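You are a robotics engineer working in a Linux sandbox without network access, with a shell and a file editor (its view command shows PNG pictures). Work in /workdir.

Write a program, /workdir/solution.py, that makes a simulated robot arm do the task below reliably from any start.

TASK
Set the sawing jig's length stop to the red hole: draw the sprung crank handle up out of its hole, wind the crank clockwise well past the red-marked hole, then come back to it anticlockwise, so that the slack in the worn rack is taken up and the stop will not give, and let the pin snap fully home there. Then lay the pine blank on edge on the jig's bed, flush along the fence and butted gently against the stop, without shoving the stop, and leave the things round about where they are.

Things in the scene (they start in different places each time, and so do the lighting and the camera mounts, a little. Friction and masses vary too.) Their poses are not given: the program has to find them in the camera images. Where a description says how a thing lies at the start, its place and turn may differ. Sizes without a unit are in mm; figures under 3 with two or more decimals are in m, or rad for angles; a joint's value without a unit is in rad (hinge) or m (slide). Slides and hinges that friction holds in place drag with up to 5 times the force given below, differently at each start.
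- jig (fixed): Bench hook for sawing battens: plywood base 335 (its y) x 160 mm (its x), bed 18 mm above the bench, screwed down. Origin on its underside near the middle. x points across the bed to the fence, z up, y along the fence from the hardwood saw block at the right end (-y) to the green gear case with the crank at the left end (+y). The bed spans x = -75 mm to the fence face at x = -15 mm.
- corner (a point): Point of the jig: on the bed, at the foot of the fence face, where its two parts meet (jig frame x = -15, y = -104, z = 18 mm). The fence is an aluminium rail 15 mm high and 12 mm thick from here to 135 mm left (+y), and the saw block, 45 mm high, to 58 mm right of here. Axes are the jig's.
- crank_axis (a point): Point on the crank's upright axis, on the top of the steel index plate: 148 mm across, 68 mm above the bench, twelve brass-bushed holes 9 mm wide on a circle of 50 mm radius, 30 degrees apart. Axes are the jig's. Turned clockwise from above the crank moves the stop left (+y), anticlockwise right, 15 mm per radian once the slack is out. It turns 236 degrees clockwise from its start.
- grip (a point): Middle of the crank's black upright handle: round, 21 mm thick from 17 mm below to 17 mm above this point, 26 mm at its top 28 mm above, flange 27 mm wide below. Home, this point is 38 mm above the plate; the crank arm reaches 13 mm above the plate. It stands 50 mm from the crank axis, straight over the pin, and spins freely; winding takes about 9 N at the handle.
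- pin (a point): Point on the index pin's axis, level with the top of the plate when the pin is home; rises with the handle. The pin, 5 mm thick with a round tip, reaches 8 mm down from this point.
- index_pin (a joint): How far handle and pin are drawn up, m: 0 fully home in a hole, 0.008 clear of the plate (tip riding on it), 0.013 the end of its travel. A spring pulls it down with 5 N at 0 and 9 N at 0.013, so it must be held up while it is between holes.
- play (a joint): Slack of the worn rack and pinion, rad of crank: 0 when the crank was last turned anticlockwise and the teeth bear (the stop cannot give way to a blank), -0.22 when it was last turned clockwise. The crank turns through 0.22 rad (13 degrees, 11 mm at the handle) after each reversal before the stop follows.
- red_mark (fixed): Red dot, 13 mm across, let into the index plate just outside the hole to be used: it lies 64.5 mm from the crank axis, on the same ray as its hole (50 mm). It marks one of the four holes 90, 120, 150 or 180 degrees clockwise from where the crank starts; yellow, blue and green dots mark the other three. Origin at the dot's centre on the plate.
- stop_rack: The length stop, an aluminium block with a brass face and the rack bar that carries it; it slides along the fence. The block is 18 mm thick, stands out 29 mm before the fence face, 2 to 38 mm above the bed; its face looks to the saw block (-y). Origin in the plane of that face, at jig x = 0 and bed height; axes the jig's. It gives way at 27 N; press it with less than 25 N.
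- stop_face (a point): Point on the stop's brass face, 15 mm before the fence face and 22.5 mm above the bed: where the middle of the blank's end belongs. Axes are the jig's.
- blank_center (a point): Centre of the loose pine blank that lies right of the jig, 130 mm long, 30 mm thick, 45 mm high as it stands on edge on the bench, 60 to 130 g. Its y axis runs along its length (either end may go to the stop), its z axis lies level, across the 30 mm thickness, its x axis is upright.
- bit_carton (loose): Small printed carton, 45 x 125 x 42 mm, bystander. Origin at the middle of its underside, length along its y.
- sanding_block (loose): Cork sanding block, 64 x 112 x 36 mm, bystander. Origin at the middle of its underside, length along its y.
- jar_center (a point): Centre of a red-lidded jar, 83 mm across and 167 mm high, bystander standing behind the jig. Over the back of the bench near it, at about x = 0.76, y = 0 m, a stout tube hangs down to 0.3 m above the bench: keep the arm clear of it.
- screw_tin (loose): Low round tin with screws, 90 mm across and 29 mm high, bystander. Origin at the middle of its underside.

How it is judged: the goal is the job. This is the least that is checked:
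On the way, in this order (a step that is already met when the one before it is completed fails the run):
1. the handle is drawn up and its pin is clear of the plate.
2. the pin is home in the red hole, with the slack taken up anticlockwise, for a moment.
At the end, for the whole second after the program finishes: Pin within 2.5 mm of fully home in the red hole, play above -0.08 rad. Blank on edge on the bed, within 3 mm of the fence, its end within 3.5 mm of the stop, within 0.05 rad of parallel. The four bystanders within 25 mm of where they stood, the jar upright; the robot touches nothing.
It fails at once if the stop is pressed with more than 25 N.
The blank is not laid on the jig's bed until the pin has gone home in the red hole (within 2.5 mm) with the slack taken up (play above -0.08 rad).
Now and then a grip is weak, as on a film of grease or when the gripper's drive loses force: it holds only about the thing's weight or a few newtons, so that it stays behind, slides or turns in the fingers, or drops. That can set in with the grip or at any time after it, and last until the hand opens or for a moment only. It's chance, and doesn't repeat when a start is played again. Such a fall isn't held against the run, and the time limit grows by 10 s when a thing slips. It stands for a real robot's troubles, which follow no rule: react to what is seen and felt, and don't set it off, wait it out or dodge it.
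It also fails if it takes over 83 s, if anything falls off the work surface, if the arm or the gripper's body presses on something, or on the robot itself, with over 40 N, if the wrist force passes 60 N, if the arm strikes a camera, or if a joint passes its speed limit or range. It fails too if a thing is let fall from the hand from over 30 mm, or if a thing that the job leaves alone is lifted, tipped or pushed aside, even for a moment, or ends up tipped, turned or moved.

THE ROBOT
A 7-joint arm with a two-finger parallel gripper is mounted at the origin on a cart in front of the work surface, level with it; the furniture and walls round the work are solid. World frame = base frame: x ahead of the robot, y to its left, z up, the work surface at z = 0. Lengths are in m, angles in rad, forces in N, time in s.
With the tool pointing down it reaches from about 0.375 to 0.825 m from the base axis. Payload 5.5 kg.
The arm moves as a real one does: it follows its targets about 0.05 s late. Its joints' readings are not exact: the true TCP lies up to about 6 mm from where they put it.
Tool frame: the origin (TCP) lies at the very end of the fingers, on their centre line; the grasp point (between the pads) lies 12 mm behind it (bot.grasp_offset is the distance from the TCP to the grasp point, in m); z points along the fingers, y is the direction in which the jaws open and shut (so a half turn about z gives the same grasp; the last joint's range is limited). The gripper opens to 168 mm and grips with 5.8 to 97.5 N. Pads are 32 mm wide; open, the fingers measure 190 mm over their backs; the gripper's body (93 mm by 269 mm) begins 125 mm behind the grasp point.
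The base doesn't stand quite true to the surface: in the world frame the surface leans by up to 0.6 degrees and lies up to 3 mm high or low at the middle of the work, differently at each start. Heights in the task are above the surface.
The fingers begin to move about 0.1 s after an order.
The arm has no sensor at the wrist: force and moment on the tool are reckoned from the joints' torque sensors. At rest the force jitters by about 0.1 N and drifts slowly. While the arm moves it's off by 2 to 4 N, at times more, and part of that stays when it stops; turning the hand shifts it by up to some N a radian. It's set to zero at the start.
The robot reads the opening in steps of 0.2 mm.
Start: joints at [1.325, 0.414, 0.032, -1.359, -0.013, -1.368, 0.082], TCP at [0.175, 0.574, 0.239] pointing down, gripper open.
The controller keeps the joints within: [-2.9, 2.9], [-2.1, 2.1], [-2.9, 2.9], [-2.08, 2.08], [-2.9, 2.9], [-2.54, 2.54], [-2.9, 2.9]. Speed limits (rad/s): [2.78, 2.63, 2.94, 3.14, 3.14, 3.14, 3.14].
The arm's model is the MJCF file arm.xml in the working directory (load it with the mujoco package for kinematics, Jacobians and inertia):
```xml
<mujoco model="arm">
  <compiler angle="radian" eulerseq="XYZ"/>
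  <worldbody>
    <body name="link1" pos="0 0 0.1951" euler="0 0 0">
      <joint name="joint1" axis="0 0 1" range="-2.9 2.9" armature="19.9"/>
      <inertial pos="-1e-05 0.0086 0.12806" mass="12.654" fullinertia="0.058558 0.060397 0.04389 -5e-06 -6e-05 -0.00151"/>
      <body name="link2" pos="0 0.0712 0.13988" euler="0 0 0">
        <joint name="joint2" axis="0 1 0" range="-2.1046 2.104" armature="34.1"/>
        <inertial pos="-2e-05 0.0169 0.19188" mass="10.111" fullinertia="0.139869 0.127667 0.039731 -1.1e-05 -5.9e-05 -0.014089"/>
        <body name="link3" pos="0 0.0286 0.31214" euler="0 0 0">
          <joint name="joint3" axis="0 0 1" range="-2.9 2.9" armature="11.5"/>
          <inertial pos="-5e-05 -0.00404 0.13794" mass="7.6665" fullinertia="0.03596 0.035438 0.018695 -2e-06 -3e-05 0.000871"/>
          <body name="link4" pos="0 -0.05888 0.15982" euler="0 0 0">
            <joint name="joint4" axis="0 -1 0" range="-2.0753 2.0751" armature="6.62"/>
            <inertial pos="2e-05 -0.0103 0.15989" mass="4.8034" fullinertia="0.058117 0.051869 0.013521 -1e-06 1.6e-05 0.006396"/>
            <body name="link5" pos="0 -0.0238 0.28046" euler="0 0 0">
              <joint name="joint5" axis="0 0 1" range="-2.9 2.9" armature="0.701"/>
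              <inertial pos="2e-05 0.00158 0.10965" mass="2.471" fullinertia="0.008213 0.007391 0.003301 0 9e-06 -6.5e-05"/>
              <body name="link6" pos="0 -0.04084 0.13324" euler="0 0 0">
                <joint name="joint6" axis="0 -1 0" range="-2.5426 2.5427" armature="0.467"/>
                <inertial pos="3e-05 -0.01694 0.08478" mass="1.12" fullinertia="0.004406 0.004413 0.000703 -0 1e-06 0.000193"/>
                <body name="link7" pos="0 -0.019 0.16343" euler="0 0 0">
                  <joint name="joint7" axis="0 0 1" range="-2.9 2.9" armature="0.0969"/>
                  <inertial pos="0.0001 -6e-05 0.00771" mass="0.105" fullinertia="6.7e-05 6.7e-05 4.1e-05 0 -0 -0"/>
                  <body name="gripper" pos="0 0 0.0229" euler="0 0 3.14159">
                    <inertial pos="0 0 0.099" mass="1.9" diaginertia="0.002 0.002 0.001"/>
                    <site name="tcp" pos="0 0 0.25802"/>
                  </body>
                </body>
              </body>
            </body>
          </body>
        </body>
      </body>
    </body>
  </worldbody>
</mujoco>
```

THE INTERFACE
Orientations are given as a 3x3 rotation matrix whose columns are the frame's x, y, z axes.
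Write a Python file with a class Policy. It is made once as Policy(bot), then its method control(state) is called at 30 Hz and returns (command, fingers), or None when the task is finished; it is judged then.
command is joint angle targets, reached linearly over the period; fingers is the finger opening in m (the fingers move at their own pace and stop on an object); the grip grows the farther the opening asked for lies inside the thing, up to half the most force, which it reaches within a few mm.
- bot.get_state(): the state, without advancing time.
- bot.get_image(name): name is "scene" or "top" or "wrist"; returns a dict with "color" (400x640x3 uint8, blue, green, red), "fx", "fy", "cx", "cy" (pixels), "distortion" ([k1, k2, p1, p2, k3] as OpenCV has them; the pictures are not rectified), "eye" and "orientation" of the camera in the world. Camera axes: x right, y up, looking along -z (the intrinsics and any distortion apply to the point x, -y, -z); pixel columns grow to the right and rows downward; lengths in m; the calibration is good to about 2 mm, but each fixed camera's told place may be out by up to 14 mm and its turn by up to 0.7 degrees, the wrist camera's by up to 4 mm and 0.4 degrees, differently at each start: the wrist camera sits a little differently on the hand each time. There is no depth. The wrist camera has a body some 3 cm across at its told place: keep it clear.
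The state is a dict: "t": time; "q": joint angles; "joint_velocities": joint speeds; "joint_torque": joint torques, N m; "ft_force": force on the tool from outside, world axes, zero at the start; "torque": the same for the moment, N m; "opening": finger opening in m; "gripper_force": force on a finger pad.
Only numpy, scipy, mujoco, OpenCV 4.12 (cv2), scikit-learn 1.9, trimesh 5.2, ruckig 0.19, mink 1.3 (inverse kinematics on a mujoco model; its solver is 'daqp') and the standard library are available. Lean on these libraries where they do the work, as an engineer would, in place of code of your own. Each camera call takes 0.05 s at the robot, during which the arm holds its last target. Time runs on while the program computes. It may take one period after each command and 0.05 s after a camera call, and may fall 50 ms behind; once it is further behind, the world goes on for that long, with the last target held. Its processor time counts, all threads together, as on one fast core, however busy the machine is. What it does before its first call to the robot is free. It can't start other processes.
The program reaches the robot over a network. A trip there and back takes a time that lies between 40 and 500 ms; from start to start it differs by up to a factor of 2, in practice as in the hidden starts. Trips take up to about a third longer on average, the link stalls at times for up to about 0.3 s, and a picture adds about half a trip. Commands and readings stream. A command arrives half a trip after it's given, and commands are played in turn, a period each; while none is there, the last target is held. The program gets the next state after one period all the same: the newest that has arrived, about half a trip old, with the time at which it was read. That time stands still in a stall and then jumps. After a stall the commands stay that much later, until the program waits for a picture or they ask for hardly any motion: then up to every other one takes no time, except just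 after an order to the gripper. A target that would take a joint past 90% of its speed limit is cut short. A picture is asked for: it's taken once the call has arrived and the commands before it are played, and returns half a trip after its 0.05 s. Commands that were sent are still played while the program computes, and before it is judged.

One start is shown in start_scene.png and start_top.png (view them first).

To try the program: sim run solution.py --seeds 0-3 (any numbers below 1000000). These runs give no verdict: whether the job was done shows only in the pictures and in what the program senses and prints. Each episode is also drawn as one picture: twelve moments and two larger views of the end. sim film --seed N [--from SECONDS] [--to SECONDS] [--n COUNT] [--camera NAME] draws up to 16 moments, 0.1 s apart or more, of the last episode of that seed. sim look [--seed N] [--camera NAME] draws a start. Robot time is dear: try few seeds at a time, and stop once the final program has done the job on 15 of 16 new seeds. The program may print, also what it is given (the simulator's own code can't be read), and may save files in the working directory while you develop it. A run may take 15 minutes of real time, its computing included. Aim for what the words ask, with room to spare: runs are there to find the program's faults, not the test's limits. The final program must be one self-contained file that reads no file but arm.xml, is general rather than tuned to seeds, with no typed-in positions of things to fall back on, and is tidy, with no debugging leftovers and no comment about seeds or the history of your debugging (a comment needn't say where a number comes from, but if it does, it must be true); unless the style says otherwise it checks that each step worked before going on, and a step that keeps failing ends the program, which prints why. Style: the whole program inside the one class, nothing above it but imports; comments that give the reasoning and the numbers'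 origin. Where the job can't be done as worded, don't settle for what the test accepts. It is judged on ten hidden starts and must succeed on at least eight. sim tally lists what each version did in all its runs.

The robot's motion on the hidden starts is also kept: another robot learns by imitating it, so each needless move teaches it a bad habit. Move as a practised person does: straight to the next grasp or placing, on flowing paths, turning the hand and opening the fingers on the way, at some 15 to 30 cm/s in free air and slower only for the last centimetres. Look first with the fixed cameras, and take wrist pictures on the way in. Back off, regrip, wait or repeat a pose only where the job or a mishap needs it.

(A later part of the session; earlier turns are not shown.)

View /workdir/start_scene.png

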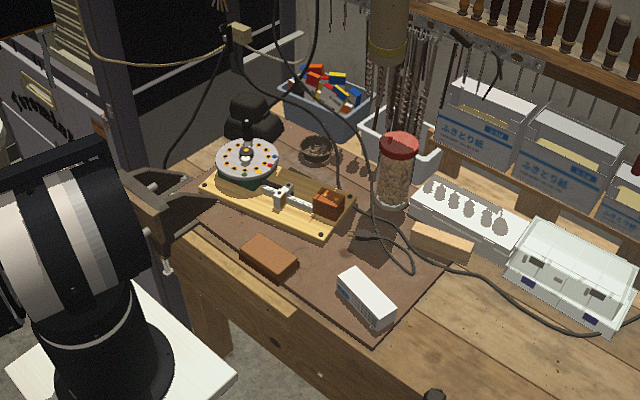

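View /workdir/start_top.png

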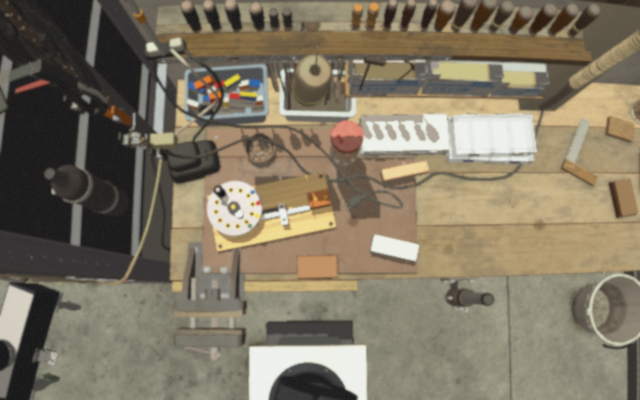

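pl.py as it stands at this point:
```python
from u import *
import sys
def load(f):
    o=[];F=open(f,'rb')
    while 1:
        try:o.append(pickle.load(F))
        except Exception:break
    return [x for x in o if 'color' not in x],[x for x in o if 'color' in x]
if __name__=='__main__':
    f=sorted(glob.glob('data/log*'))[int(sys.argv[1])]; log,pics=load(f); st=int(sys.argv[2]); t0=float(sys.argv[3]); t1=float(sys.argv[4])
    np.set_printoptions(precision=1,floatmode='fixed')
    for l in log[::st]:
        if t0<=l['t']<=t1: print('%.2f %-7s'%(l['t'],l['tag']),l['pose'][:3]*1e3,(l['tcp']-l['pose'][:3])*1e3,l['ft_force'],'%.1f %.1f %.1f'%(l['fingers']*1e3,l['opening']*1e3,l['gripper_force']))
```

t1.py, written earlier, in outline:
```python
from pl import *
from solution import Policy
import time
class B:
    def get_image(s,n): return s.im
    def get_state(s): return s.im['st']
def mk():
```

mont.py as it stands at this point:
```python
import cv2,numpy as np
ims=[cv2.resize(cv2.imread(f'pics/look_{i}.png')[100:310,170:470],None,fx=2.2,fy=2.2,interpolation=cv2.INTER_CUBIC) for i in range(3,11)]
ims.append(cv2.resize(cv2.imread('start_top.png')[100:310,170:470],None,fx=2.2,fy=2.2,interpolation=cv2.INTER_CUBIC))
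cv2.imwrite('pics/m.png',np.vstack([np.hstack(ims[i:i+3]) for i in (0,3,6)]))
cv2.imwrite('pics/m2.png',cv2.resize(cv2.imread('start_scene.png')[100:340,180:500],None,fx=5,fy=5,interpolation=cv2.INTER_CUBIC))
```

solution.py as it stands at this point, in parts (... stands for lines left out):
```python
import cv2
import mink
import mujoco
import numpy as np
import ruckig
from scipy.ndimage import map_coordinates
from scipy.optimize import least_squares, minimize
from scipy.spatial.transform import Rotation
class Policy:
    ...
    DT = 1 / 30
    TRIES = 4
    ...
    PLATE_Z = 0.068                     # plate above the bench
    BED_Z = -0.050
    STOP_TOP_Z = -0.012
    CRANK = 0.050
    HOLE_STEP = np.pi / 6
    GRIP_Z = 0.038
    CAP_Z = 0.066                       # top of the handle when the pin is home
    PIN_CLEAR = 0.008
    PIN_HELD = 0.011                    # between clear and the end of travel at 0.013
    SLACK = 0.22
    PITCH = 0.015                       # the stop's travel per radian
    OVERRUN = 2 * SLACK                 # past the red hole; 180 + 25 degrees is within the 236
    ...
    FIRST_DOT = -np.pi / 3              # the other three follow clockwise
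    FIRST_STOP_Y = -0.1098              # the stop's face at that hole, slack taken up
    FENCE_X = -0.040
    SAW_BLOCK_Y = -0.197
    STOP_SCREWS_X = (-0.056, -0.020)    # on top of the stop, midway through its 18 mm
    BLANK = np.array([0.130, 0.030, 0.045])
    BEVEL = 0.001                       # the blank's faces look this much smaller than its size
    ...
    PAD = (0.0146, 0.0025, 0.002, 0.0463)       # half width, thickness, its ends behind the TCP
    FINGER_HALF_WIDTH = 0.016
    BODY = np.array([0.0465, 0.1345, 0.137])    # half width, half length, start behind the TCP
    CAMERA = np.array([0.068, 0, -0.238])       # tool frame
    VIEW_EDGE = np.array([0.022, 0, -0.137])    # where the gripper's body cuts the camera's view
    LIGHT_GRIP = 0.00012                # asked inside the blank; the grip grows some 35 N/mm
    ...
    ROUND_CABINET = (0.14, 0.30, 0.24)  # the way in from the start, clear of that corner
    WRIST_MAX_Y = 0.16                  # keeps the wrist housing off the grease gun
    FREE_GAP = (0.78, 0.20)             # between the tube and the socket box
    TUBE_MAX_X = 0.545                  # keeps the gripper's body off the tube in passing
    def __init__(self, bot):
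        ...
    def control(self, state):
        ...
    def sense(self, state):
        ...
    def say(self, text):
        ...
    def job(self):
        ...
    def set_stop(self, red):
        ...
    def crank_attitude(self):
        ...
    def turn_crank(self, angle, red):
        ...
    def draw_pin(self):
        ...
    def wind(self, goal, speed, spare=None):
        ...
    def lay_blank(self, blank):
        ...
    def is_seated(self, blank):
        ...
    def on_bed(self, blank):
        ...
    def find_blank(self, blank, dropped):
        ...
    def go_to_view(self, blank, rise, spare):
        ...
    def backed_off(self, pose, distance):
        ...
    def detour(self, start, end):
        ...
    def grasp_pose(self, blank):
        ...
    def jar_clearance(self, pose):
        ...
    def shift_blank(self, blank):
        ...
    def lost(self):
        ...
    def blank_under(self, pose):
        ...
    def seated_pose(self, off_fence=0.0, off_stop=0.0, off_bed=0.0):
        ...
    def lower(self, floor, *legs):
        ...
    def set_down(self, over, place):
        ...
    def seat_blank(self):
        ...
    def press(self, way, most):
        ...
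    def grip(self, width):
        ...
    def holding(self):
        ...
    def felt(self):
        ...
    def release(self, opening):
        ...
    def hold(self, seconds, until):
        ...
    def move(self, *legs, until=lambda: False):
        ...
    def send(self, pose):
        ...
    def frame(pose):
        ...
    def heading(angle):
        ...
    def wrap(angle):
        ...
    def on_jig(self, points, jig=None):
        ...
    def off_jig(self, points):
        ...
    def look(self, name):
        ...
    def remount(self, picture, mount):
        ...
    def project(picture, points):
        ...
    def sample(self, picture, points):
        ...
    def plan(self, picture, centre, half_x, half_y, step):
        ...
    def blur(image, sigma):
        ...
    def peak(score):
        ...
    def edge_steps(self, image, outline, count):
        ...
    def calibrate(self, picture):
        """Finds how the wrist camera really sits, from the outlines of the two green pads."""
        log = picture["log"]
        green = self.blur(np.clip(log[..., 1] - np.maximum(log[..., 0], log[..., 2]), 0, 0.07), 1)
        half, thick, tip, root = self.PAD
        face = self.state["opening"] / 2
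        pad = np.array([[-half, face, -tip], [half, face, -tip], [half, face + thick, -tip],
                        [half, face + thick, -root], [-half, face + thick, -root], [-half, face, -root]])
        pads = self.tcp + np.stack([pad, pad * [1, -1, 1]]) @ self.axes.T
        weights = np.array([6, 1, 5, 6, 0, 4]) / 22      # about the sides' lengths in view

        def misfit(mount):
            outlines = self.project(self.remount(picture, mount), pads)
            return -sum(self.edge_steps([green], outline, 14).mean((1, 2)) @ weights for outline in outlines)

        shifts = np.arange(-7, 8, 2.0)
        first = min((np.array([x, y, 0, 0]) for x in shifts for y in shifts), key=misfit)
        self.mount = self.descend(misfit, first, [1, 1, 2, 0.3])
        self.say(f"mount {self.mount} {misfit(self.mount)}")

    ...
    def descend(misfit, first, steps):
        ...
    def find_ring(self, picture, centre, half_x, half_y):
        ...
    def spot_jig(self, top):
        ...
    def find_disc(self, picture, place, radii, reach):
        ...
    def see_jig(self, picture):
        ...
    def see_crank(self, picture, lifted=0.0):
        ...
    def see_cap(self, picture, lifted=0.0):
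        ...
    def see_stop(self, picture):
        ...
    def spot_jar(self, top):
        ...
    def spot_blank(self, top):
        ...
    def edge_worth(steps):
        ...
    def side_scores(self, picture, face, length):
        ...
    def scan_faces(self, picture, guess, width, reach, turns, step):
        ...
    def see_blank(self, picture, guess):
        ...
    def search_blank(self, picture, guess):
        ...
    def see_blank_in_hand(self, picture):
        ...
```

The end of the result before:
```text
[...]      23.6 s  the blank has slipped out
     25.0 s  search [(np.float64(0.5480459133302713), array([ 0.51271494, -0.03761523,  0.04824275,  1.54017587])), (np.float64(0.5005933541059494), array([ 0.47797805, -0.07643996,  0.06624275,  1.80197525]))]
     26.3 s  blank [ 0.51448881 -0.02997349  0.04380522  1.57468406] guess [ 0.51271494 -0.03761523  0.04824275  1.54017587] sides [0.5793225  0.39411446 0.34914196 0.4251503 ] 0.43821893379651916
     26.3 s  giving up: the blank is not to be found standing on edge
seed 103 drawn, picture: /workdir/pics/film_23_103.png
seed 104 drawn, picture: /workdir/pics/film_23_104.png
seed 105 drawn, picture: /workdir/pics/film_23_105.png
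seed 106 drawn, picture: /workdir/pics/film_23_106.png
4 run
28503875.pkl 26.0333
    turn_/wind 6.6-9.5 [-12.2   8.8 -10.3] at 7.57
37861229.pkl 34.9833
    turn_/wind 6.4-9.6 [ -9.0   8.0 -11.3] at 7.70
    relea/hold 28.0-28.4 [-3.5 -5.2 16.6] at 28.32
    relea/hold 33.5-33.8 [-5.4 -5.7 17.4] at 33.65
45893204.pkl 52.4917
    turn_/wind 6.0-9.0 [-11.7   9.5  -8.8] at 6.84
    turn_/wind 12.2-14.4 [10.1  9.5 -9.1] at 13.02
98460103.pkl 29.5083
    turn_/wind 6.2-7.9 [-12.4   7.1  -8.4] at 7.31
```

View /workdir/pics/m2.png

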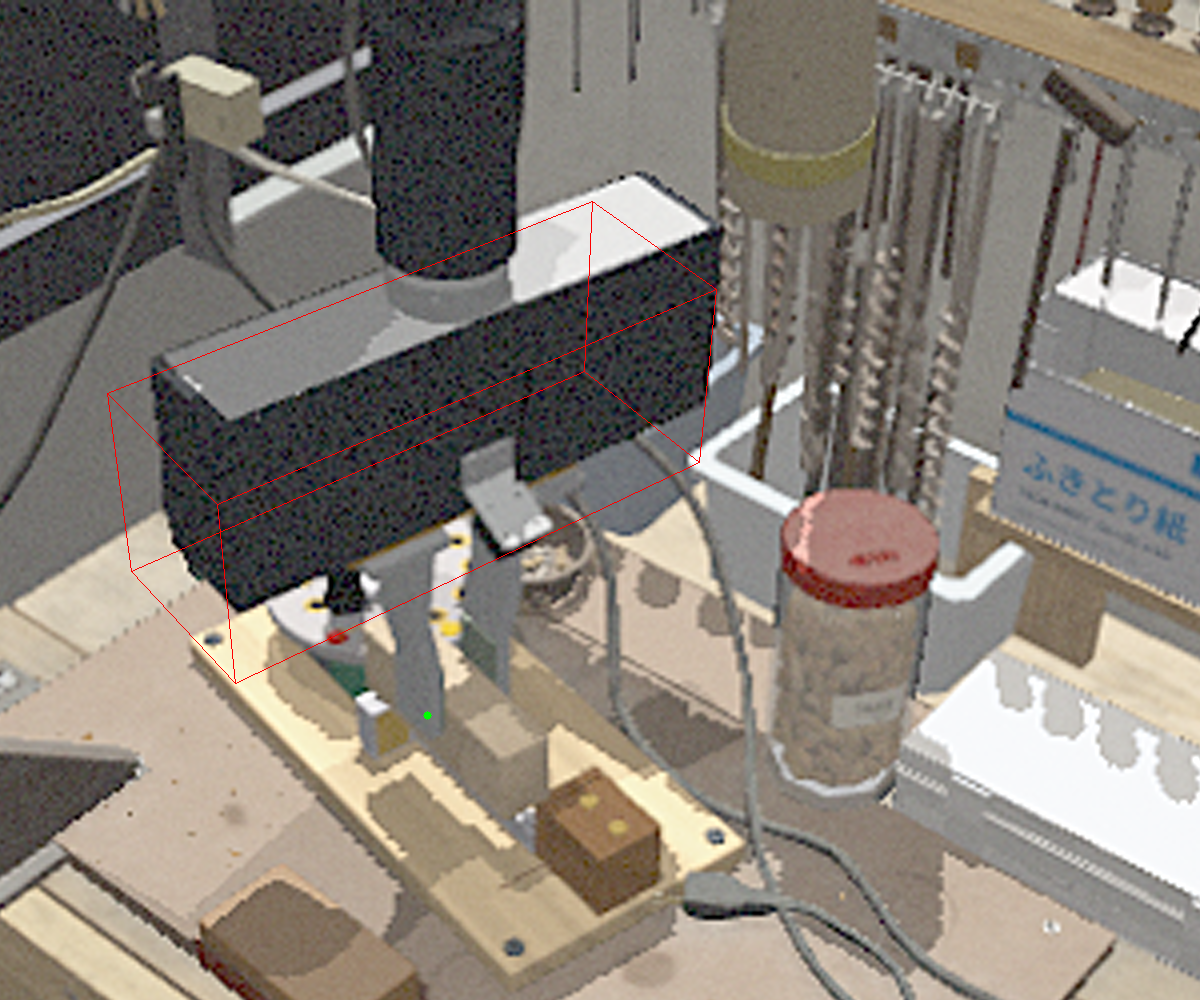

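```bash
cd /workdir; cat > dr.py <<'E'
from pl import *
rows=[]
for f in sorted(glob.glob('data/log*'))[-int(sys.argv[1]):]:
    log,pics=load(f); P=[p for p in pics if 'along' in p['keep']][:5]
    I=[cv2.resize(p['color'][:280,170:500],None,fx=1.2,fy=1.2,interpolation=cv2.INTER_CUBIC) for p in P]
    for i,p in zip(I,P): cv2.putText(i,'%s %.1f'%(f[-9:-4],p['st']['t']),(5,15),0,.5,(0,0,255))
    if I: rows.append(np.hstack((I+[I[0]*0]*5)[:5]))
cv2.imwrite('pics/m.png',np.vstack(rows))
E
python dr.py 4
```

View /workdir/pics/m.png

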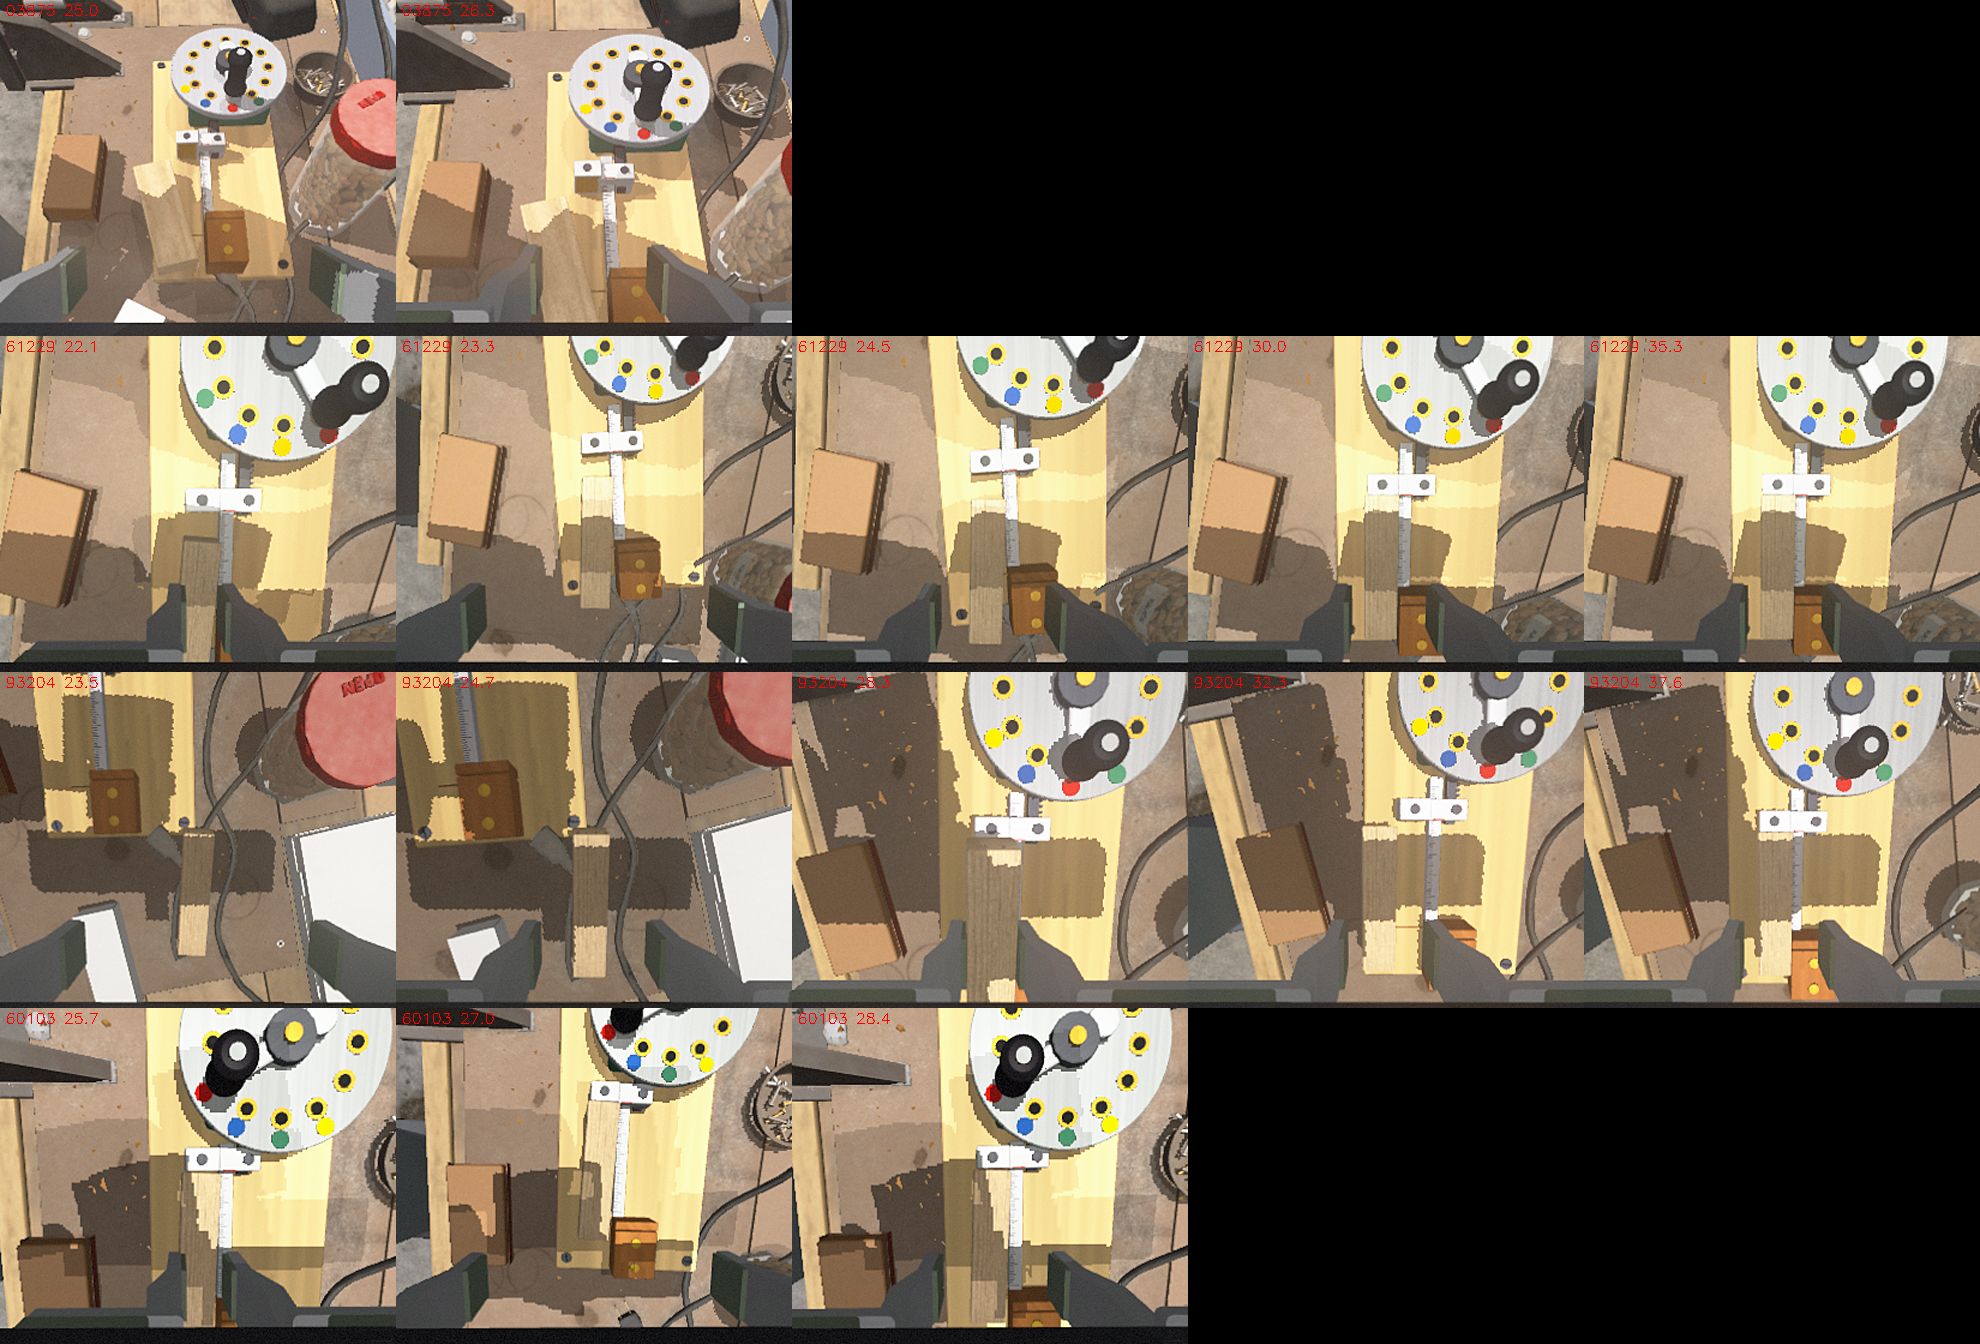

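```bash
cd /workdir; cat > t3.py <<'E'
from t1 import *
o=[]
fs=sorted(glob.glob('data/log*'))
for f in fs[6:]:
    log,pics=load(f); P,look=mk(); P.say=lambda t:0; P.jig,_=P.spot_jig(look(pics[0])); g0=P.spot_blank(look(pics[0])); r=P.jig.copy(); n=0
    for im in pics[2:]:
        k=im['keep']
        if 'stop_y' not in k or not .045<im['st']['opening']<.08: continue
        P.__dict__.update(k); p=look(im); pose=im['pose']
        ax=P.frame([0,0,0,0,pose[4]]); c,s=ax@P.CAMERA,ax@(P.VIEW_EDGE-P.CAMERA); al=-(c[0]-s[0]/s[2]*(c[2]+.075))-.065-(.02 if 'slant' in k else .012)
        g=np.r_[pose[:3]-al*P.heading(pose[3])-[0,0,.075],pose[3]]
        T=[]; P.say=T.append; b=P.see_blank(p,g); P.say=lambda t:0
        ok=b is not None
        if b is None: b=g
        i,j=np.mgrid[90:-90:-.5,35:-35:-.5]*1e-3; pts=b[:3]+i[...,None]*P.heading(b[3])+j[...,None]*P.heading(b[3]+np.pi/2)
        I=np.clip(np.exp(P.sample(p,pts))-8,0,255).astype(np.uint8)
        for y in(50,310):
            for x in (20,105): cv2.line(I,(x,y),(x+14,y),(0,0,255) if ok else (255,0,0))
        for x in(40,100):
            for y in(30,315): cv2.line(I,(x,y),(x,y+14),(0,0,255) if ok else (255,0,0))
        cv2.putText(I,'%d %s'%(len(o),f[-8:-4]),(2,12),0,.45,(0,0,255)); o.append(I)
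while len(o)%14: o.append(o[0]*0)
cv2.imwrite('pics/m.png',np.vstack([np.hstack(o[i:i+14]) for i in range(0,len(o),14)]))
E
python t3.py; cat > t4.py <<'E'
from t1 import *
o=[]
for f in sorted(glob.glob('data/log*'))[-8:]:
    log,pics=load(f); P,look=mk(); P.say=print; p=look(pics[1]); P.calibrate(p); p=look(pics[1]); L=np.log(pics[1]['color'].astype(np.float32)+8)
    g=np.clip(L[...,1]-np.maximum(L[...,0],L[...,2]),0,.07)/.07*255
    I=np.hstack([pics[1]['color'][195:275,190:480],cv2.cvtColor(g.astype(np.uint8),8)[195:275,190:480]]); o.append(cv2.resize(I,None,fx=2.5,fy=2.5))
cv2.imwrite('pics/m2.png',np.vstack(o))
E
python t4.py
```

View /workdir/pics/m.png

View /workdir/pics/m2.png

```text
mount [-0.3499  3.2923 -0.345   0.3493] -0.0824082852764563
mount [-0.1017  0.1449  1.3507  0.4307] -0.08084801211953163
mount [-3.834   0.6194 -3.4768  0.2213] -0.08232353797013109
mount [ 0.5241  0.462  -0.1289 -0.1162] -0.060633785091340535
mount [-2.037   0.1694  0.9137  0.1031] -0.042189271219699134
mount [-0.2469 -1.6588 -0.1647 -0.1143] -0.07747090032154863
mount [-0.0946  0.92    0.599  -0.1074] -0.07199286796491254
mount [-2.792  -2.6591  0.6361  0.7346] -0.08161163025281645
```

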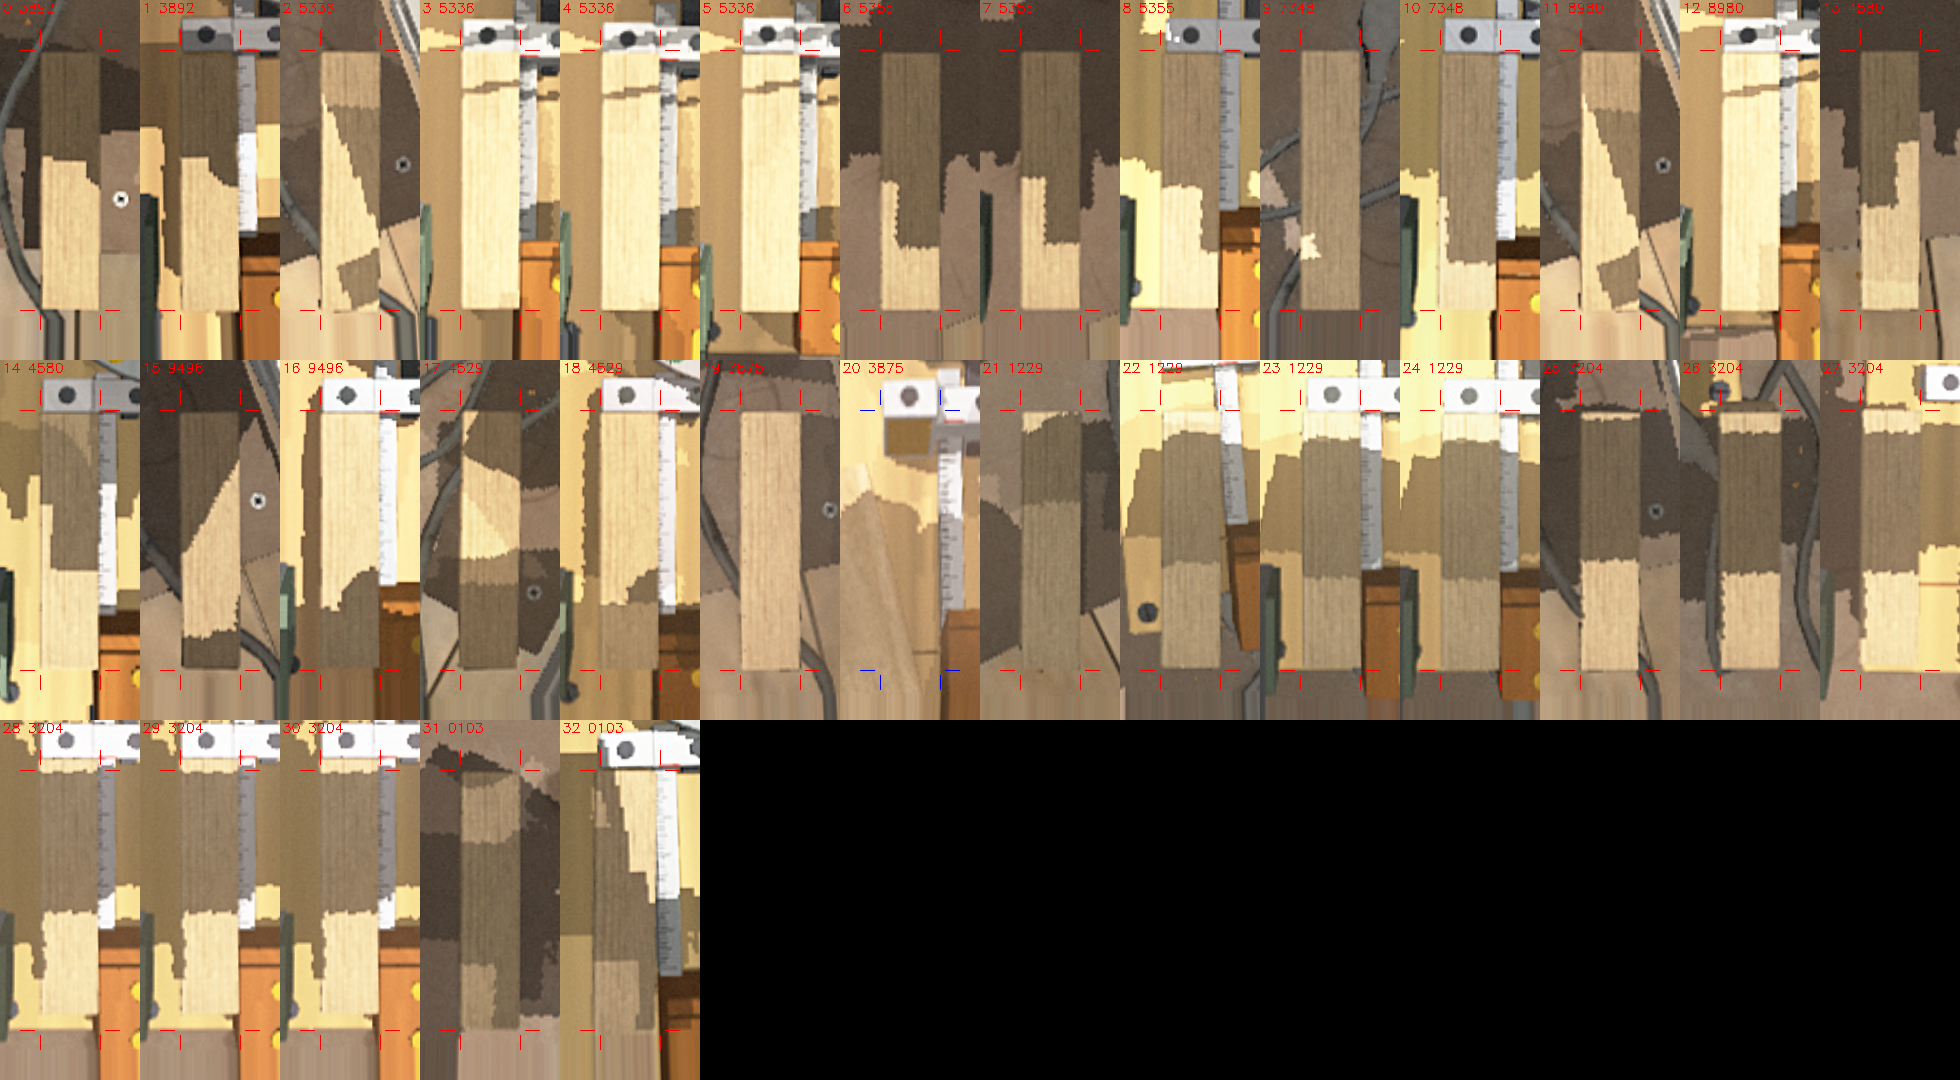

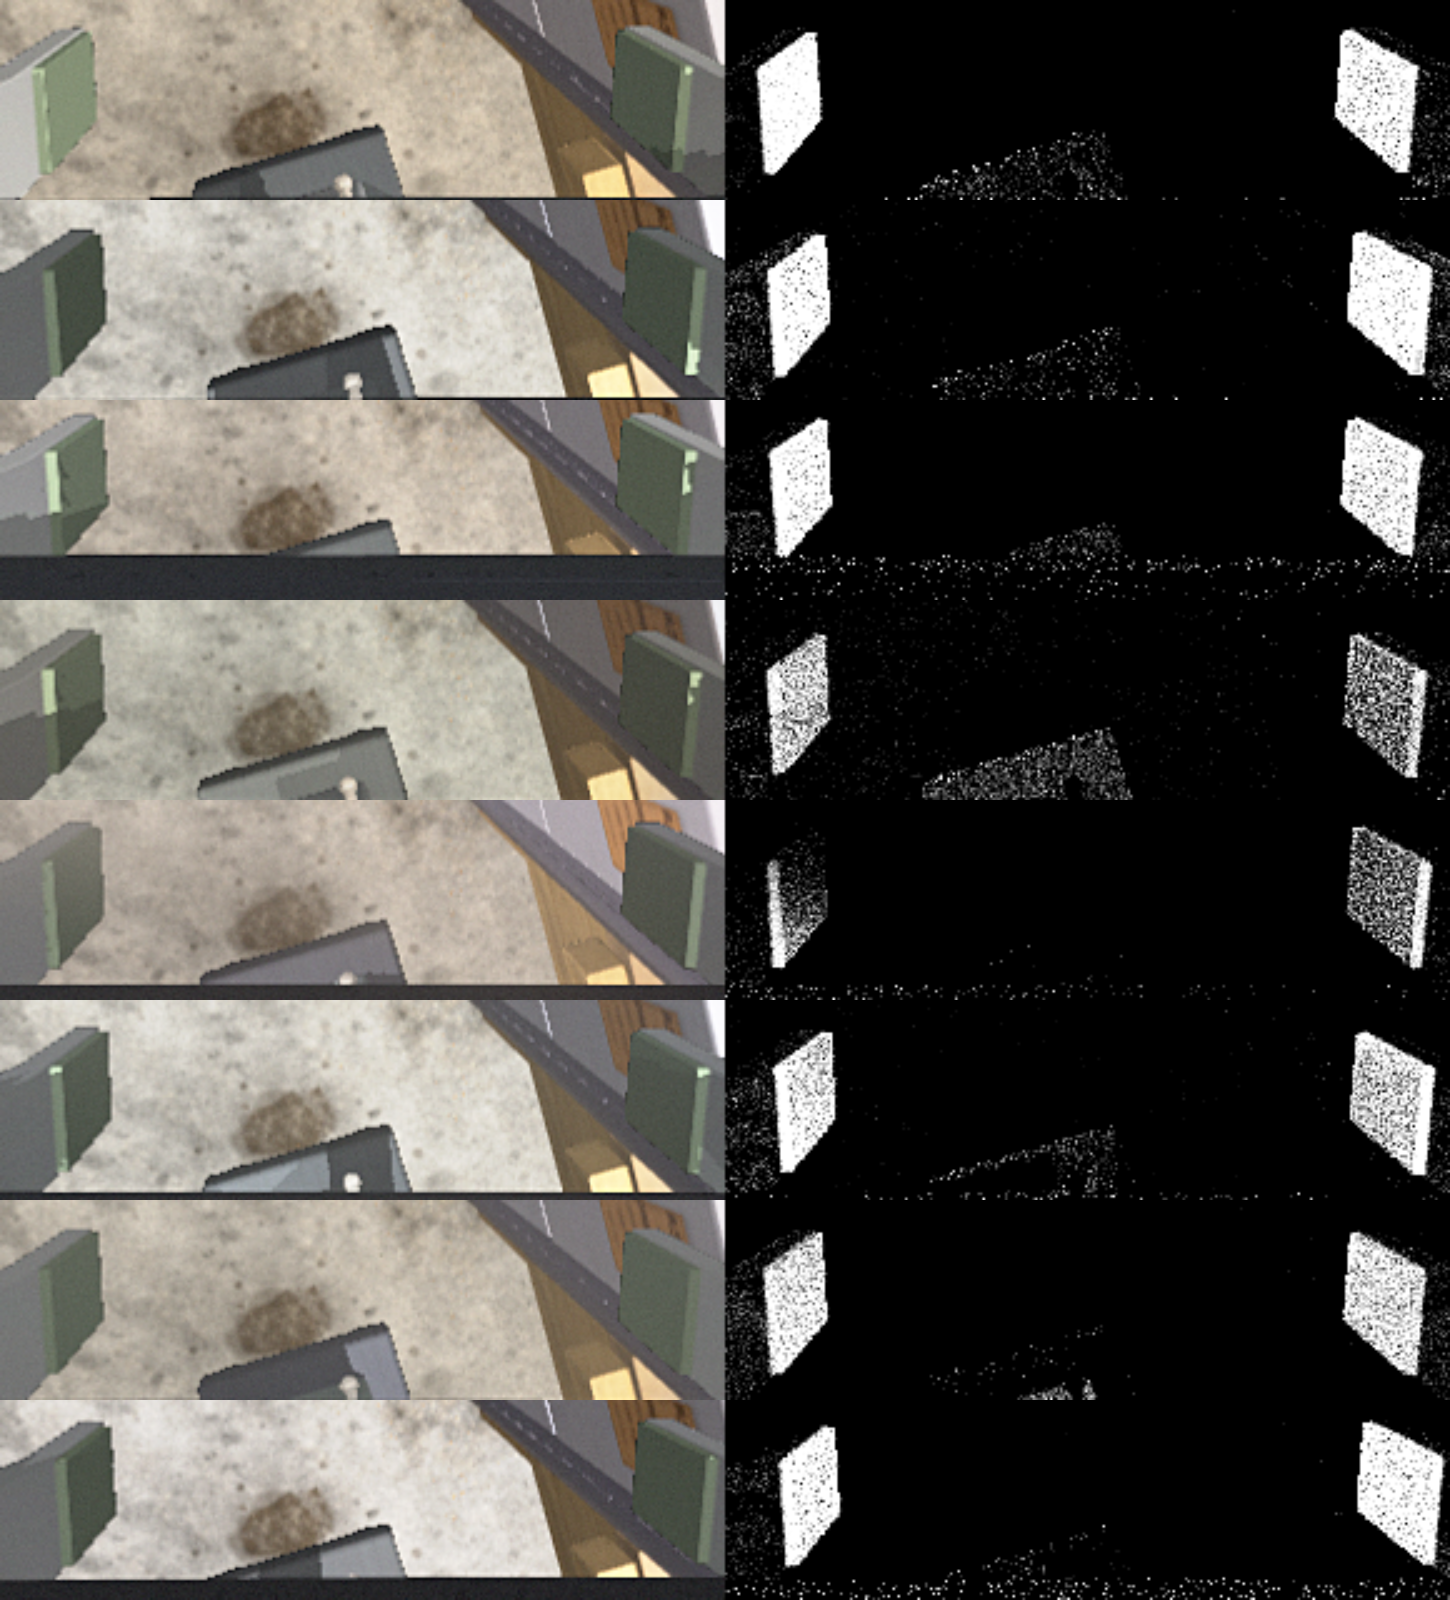

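```bash
cd /workdir; cat > t5.py <<'E'
from t1 import *
for f in sorted(glob.glob('data/log*'))[1:]:
    log,pics=load(f); P,look=mk(); P.say=lambda t:print(t); P.calibrate(look(pics[1]))
E
python t5.py > a.txt
python - <<'E'
exec(open('ed.py').read())
between('''        log = picture["log"]\n        green''',"        half, thick",'''        blue, green, red = picture["smooth"]
        # Green against the mean of the other two stands warm or cold light; the second term leaves out wood.
        pad_colour = np.clip(np.minimum(green - (red + blue) / 2 - 0.03, green - red + 0.04), 0, 0.06)
        pad_colour = self.blur(pad_colour, 0.8)
''')
rep("self.edge_steps([green], outline","self.edge_steps([pad_colour], outline")
save()
E
python t5.py | paste a.txt -
```

```text
mount [-1.705   4.0491  2.5526 -0.0163] -0.07149179770865224	mount [-1.6961  4.0415  2.5558 -0.0253] -0.07810119454833594
mount [-0.3573  3.3068 -0.3387  0.3925] -0.08221789567985319	mount [-0.4729  3.1711 -0.3497  0.3675] -0.08127469975839961
mount [-1.7474  4.038   2.4847 -0.0034] -0.06896303365515037	mount [-1.6963  4.0503  2.5499 -0.0002] -0.07742120774293487
mount [ 0.0609 -0.5311  1.3454 -0.208 ] -0.07247287001122127	mount [ 0.0883 -0.5808  1.3539 -0.1954] -0.07965207607908682
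mount [-1.5673  0.2268  1.6904  0.0922] -0.07784651609306986	mount [-1.604   0.2141  1.506   0.193 ] -0.0811927481977777
mount [-3.9474 -3.5699  0.556  -0.6002] -0.07284841686487198	mount [-4.0257 -3.7129  0.7421 -0.6395] -0.08037115227092395
mount [-0.3466  3.3262 -0.3611  0.4046] -0.0820912801745263	mount [-0.4442  3.1958 -0.3532  0.3833] -0.08125606331635604
mount [-1.3111  1.9775 -0.4723 -0.5407] -0.07064845158972523	mount [-1.2645  2.0267 -0.4774 -0.4445] -0.07908430424603549
mount [-2.9756  0.7796  2.6567 -0.1207] -0.08502191999419167	mount [-2.9743  0.7819  2.4482 -0.0447] -0.08340647901323708
mount [-0.3499  3.2923 -0.345   0.3493] -0.0824082852764563	mount [-0.4645  3.1765 -0.3361  0.3587] -0.08118746480481191
mount [-0.1017  0.1449  1.3507  0.4307] -0.08084801211953163	mount [-0.0904  0.0947  1.185   0.4392] -0.08309579132632776
mount [-3.834   0.6194 -3.4768  0.2213] -0.08232353797013109	mount [-3.7991  0.5385 -3.6061  0.1992] -0.08282466816969894
mount [ 0.5241  0.462  -0.1289 -0.1162] -0.060633785091340535	mount [ 0.4341  0.3266  0.2168 -0.1751] -0.07724036191674796
mount [-2.037   0.1694  0.9137  0.1031] -0.042189271219699134	mount [-2.0152  0.2095  0.9062  0.175 ] -0.05140267493764192
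mount [-0.2469 -1.6588 -0.1647 -0.1143] -0.07747090032154863	mount [-0.1809 -1.7245 -0.272  -0.0952] -0.078992003405636
mount [-0.0946  0.92    0.599  -0.1074] -0.07199286796491254	mount [ 0.1098  0.9296  0.5038 -0.0083] -0.08010024611245502
mount [-2.792  -2.6591  0.6361  0.7346] -0.08161163025281645	mount [-2.7816 -2.7319  0.473   0.7313] -0.08342958715828981
```

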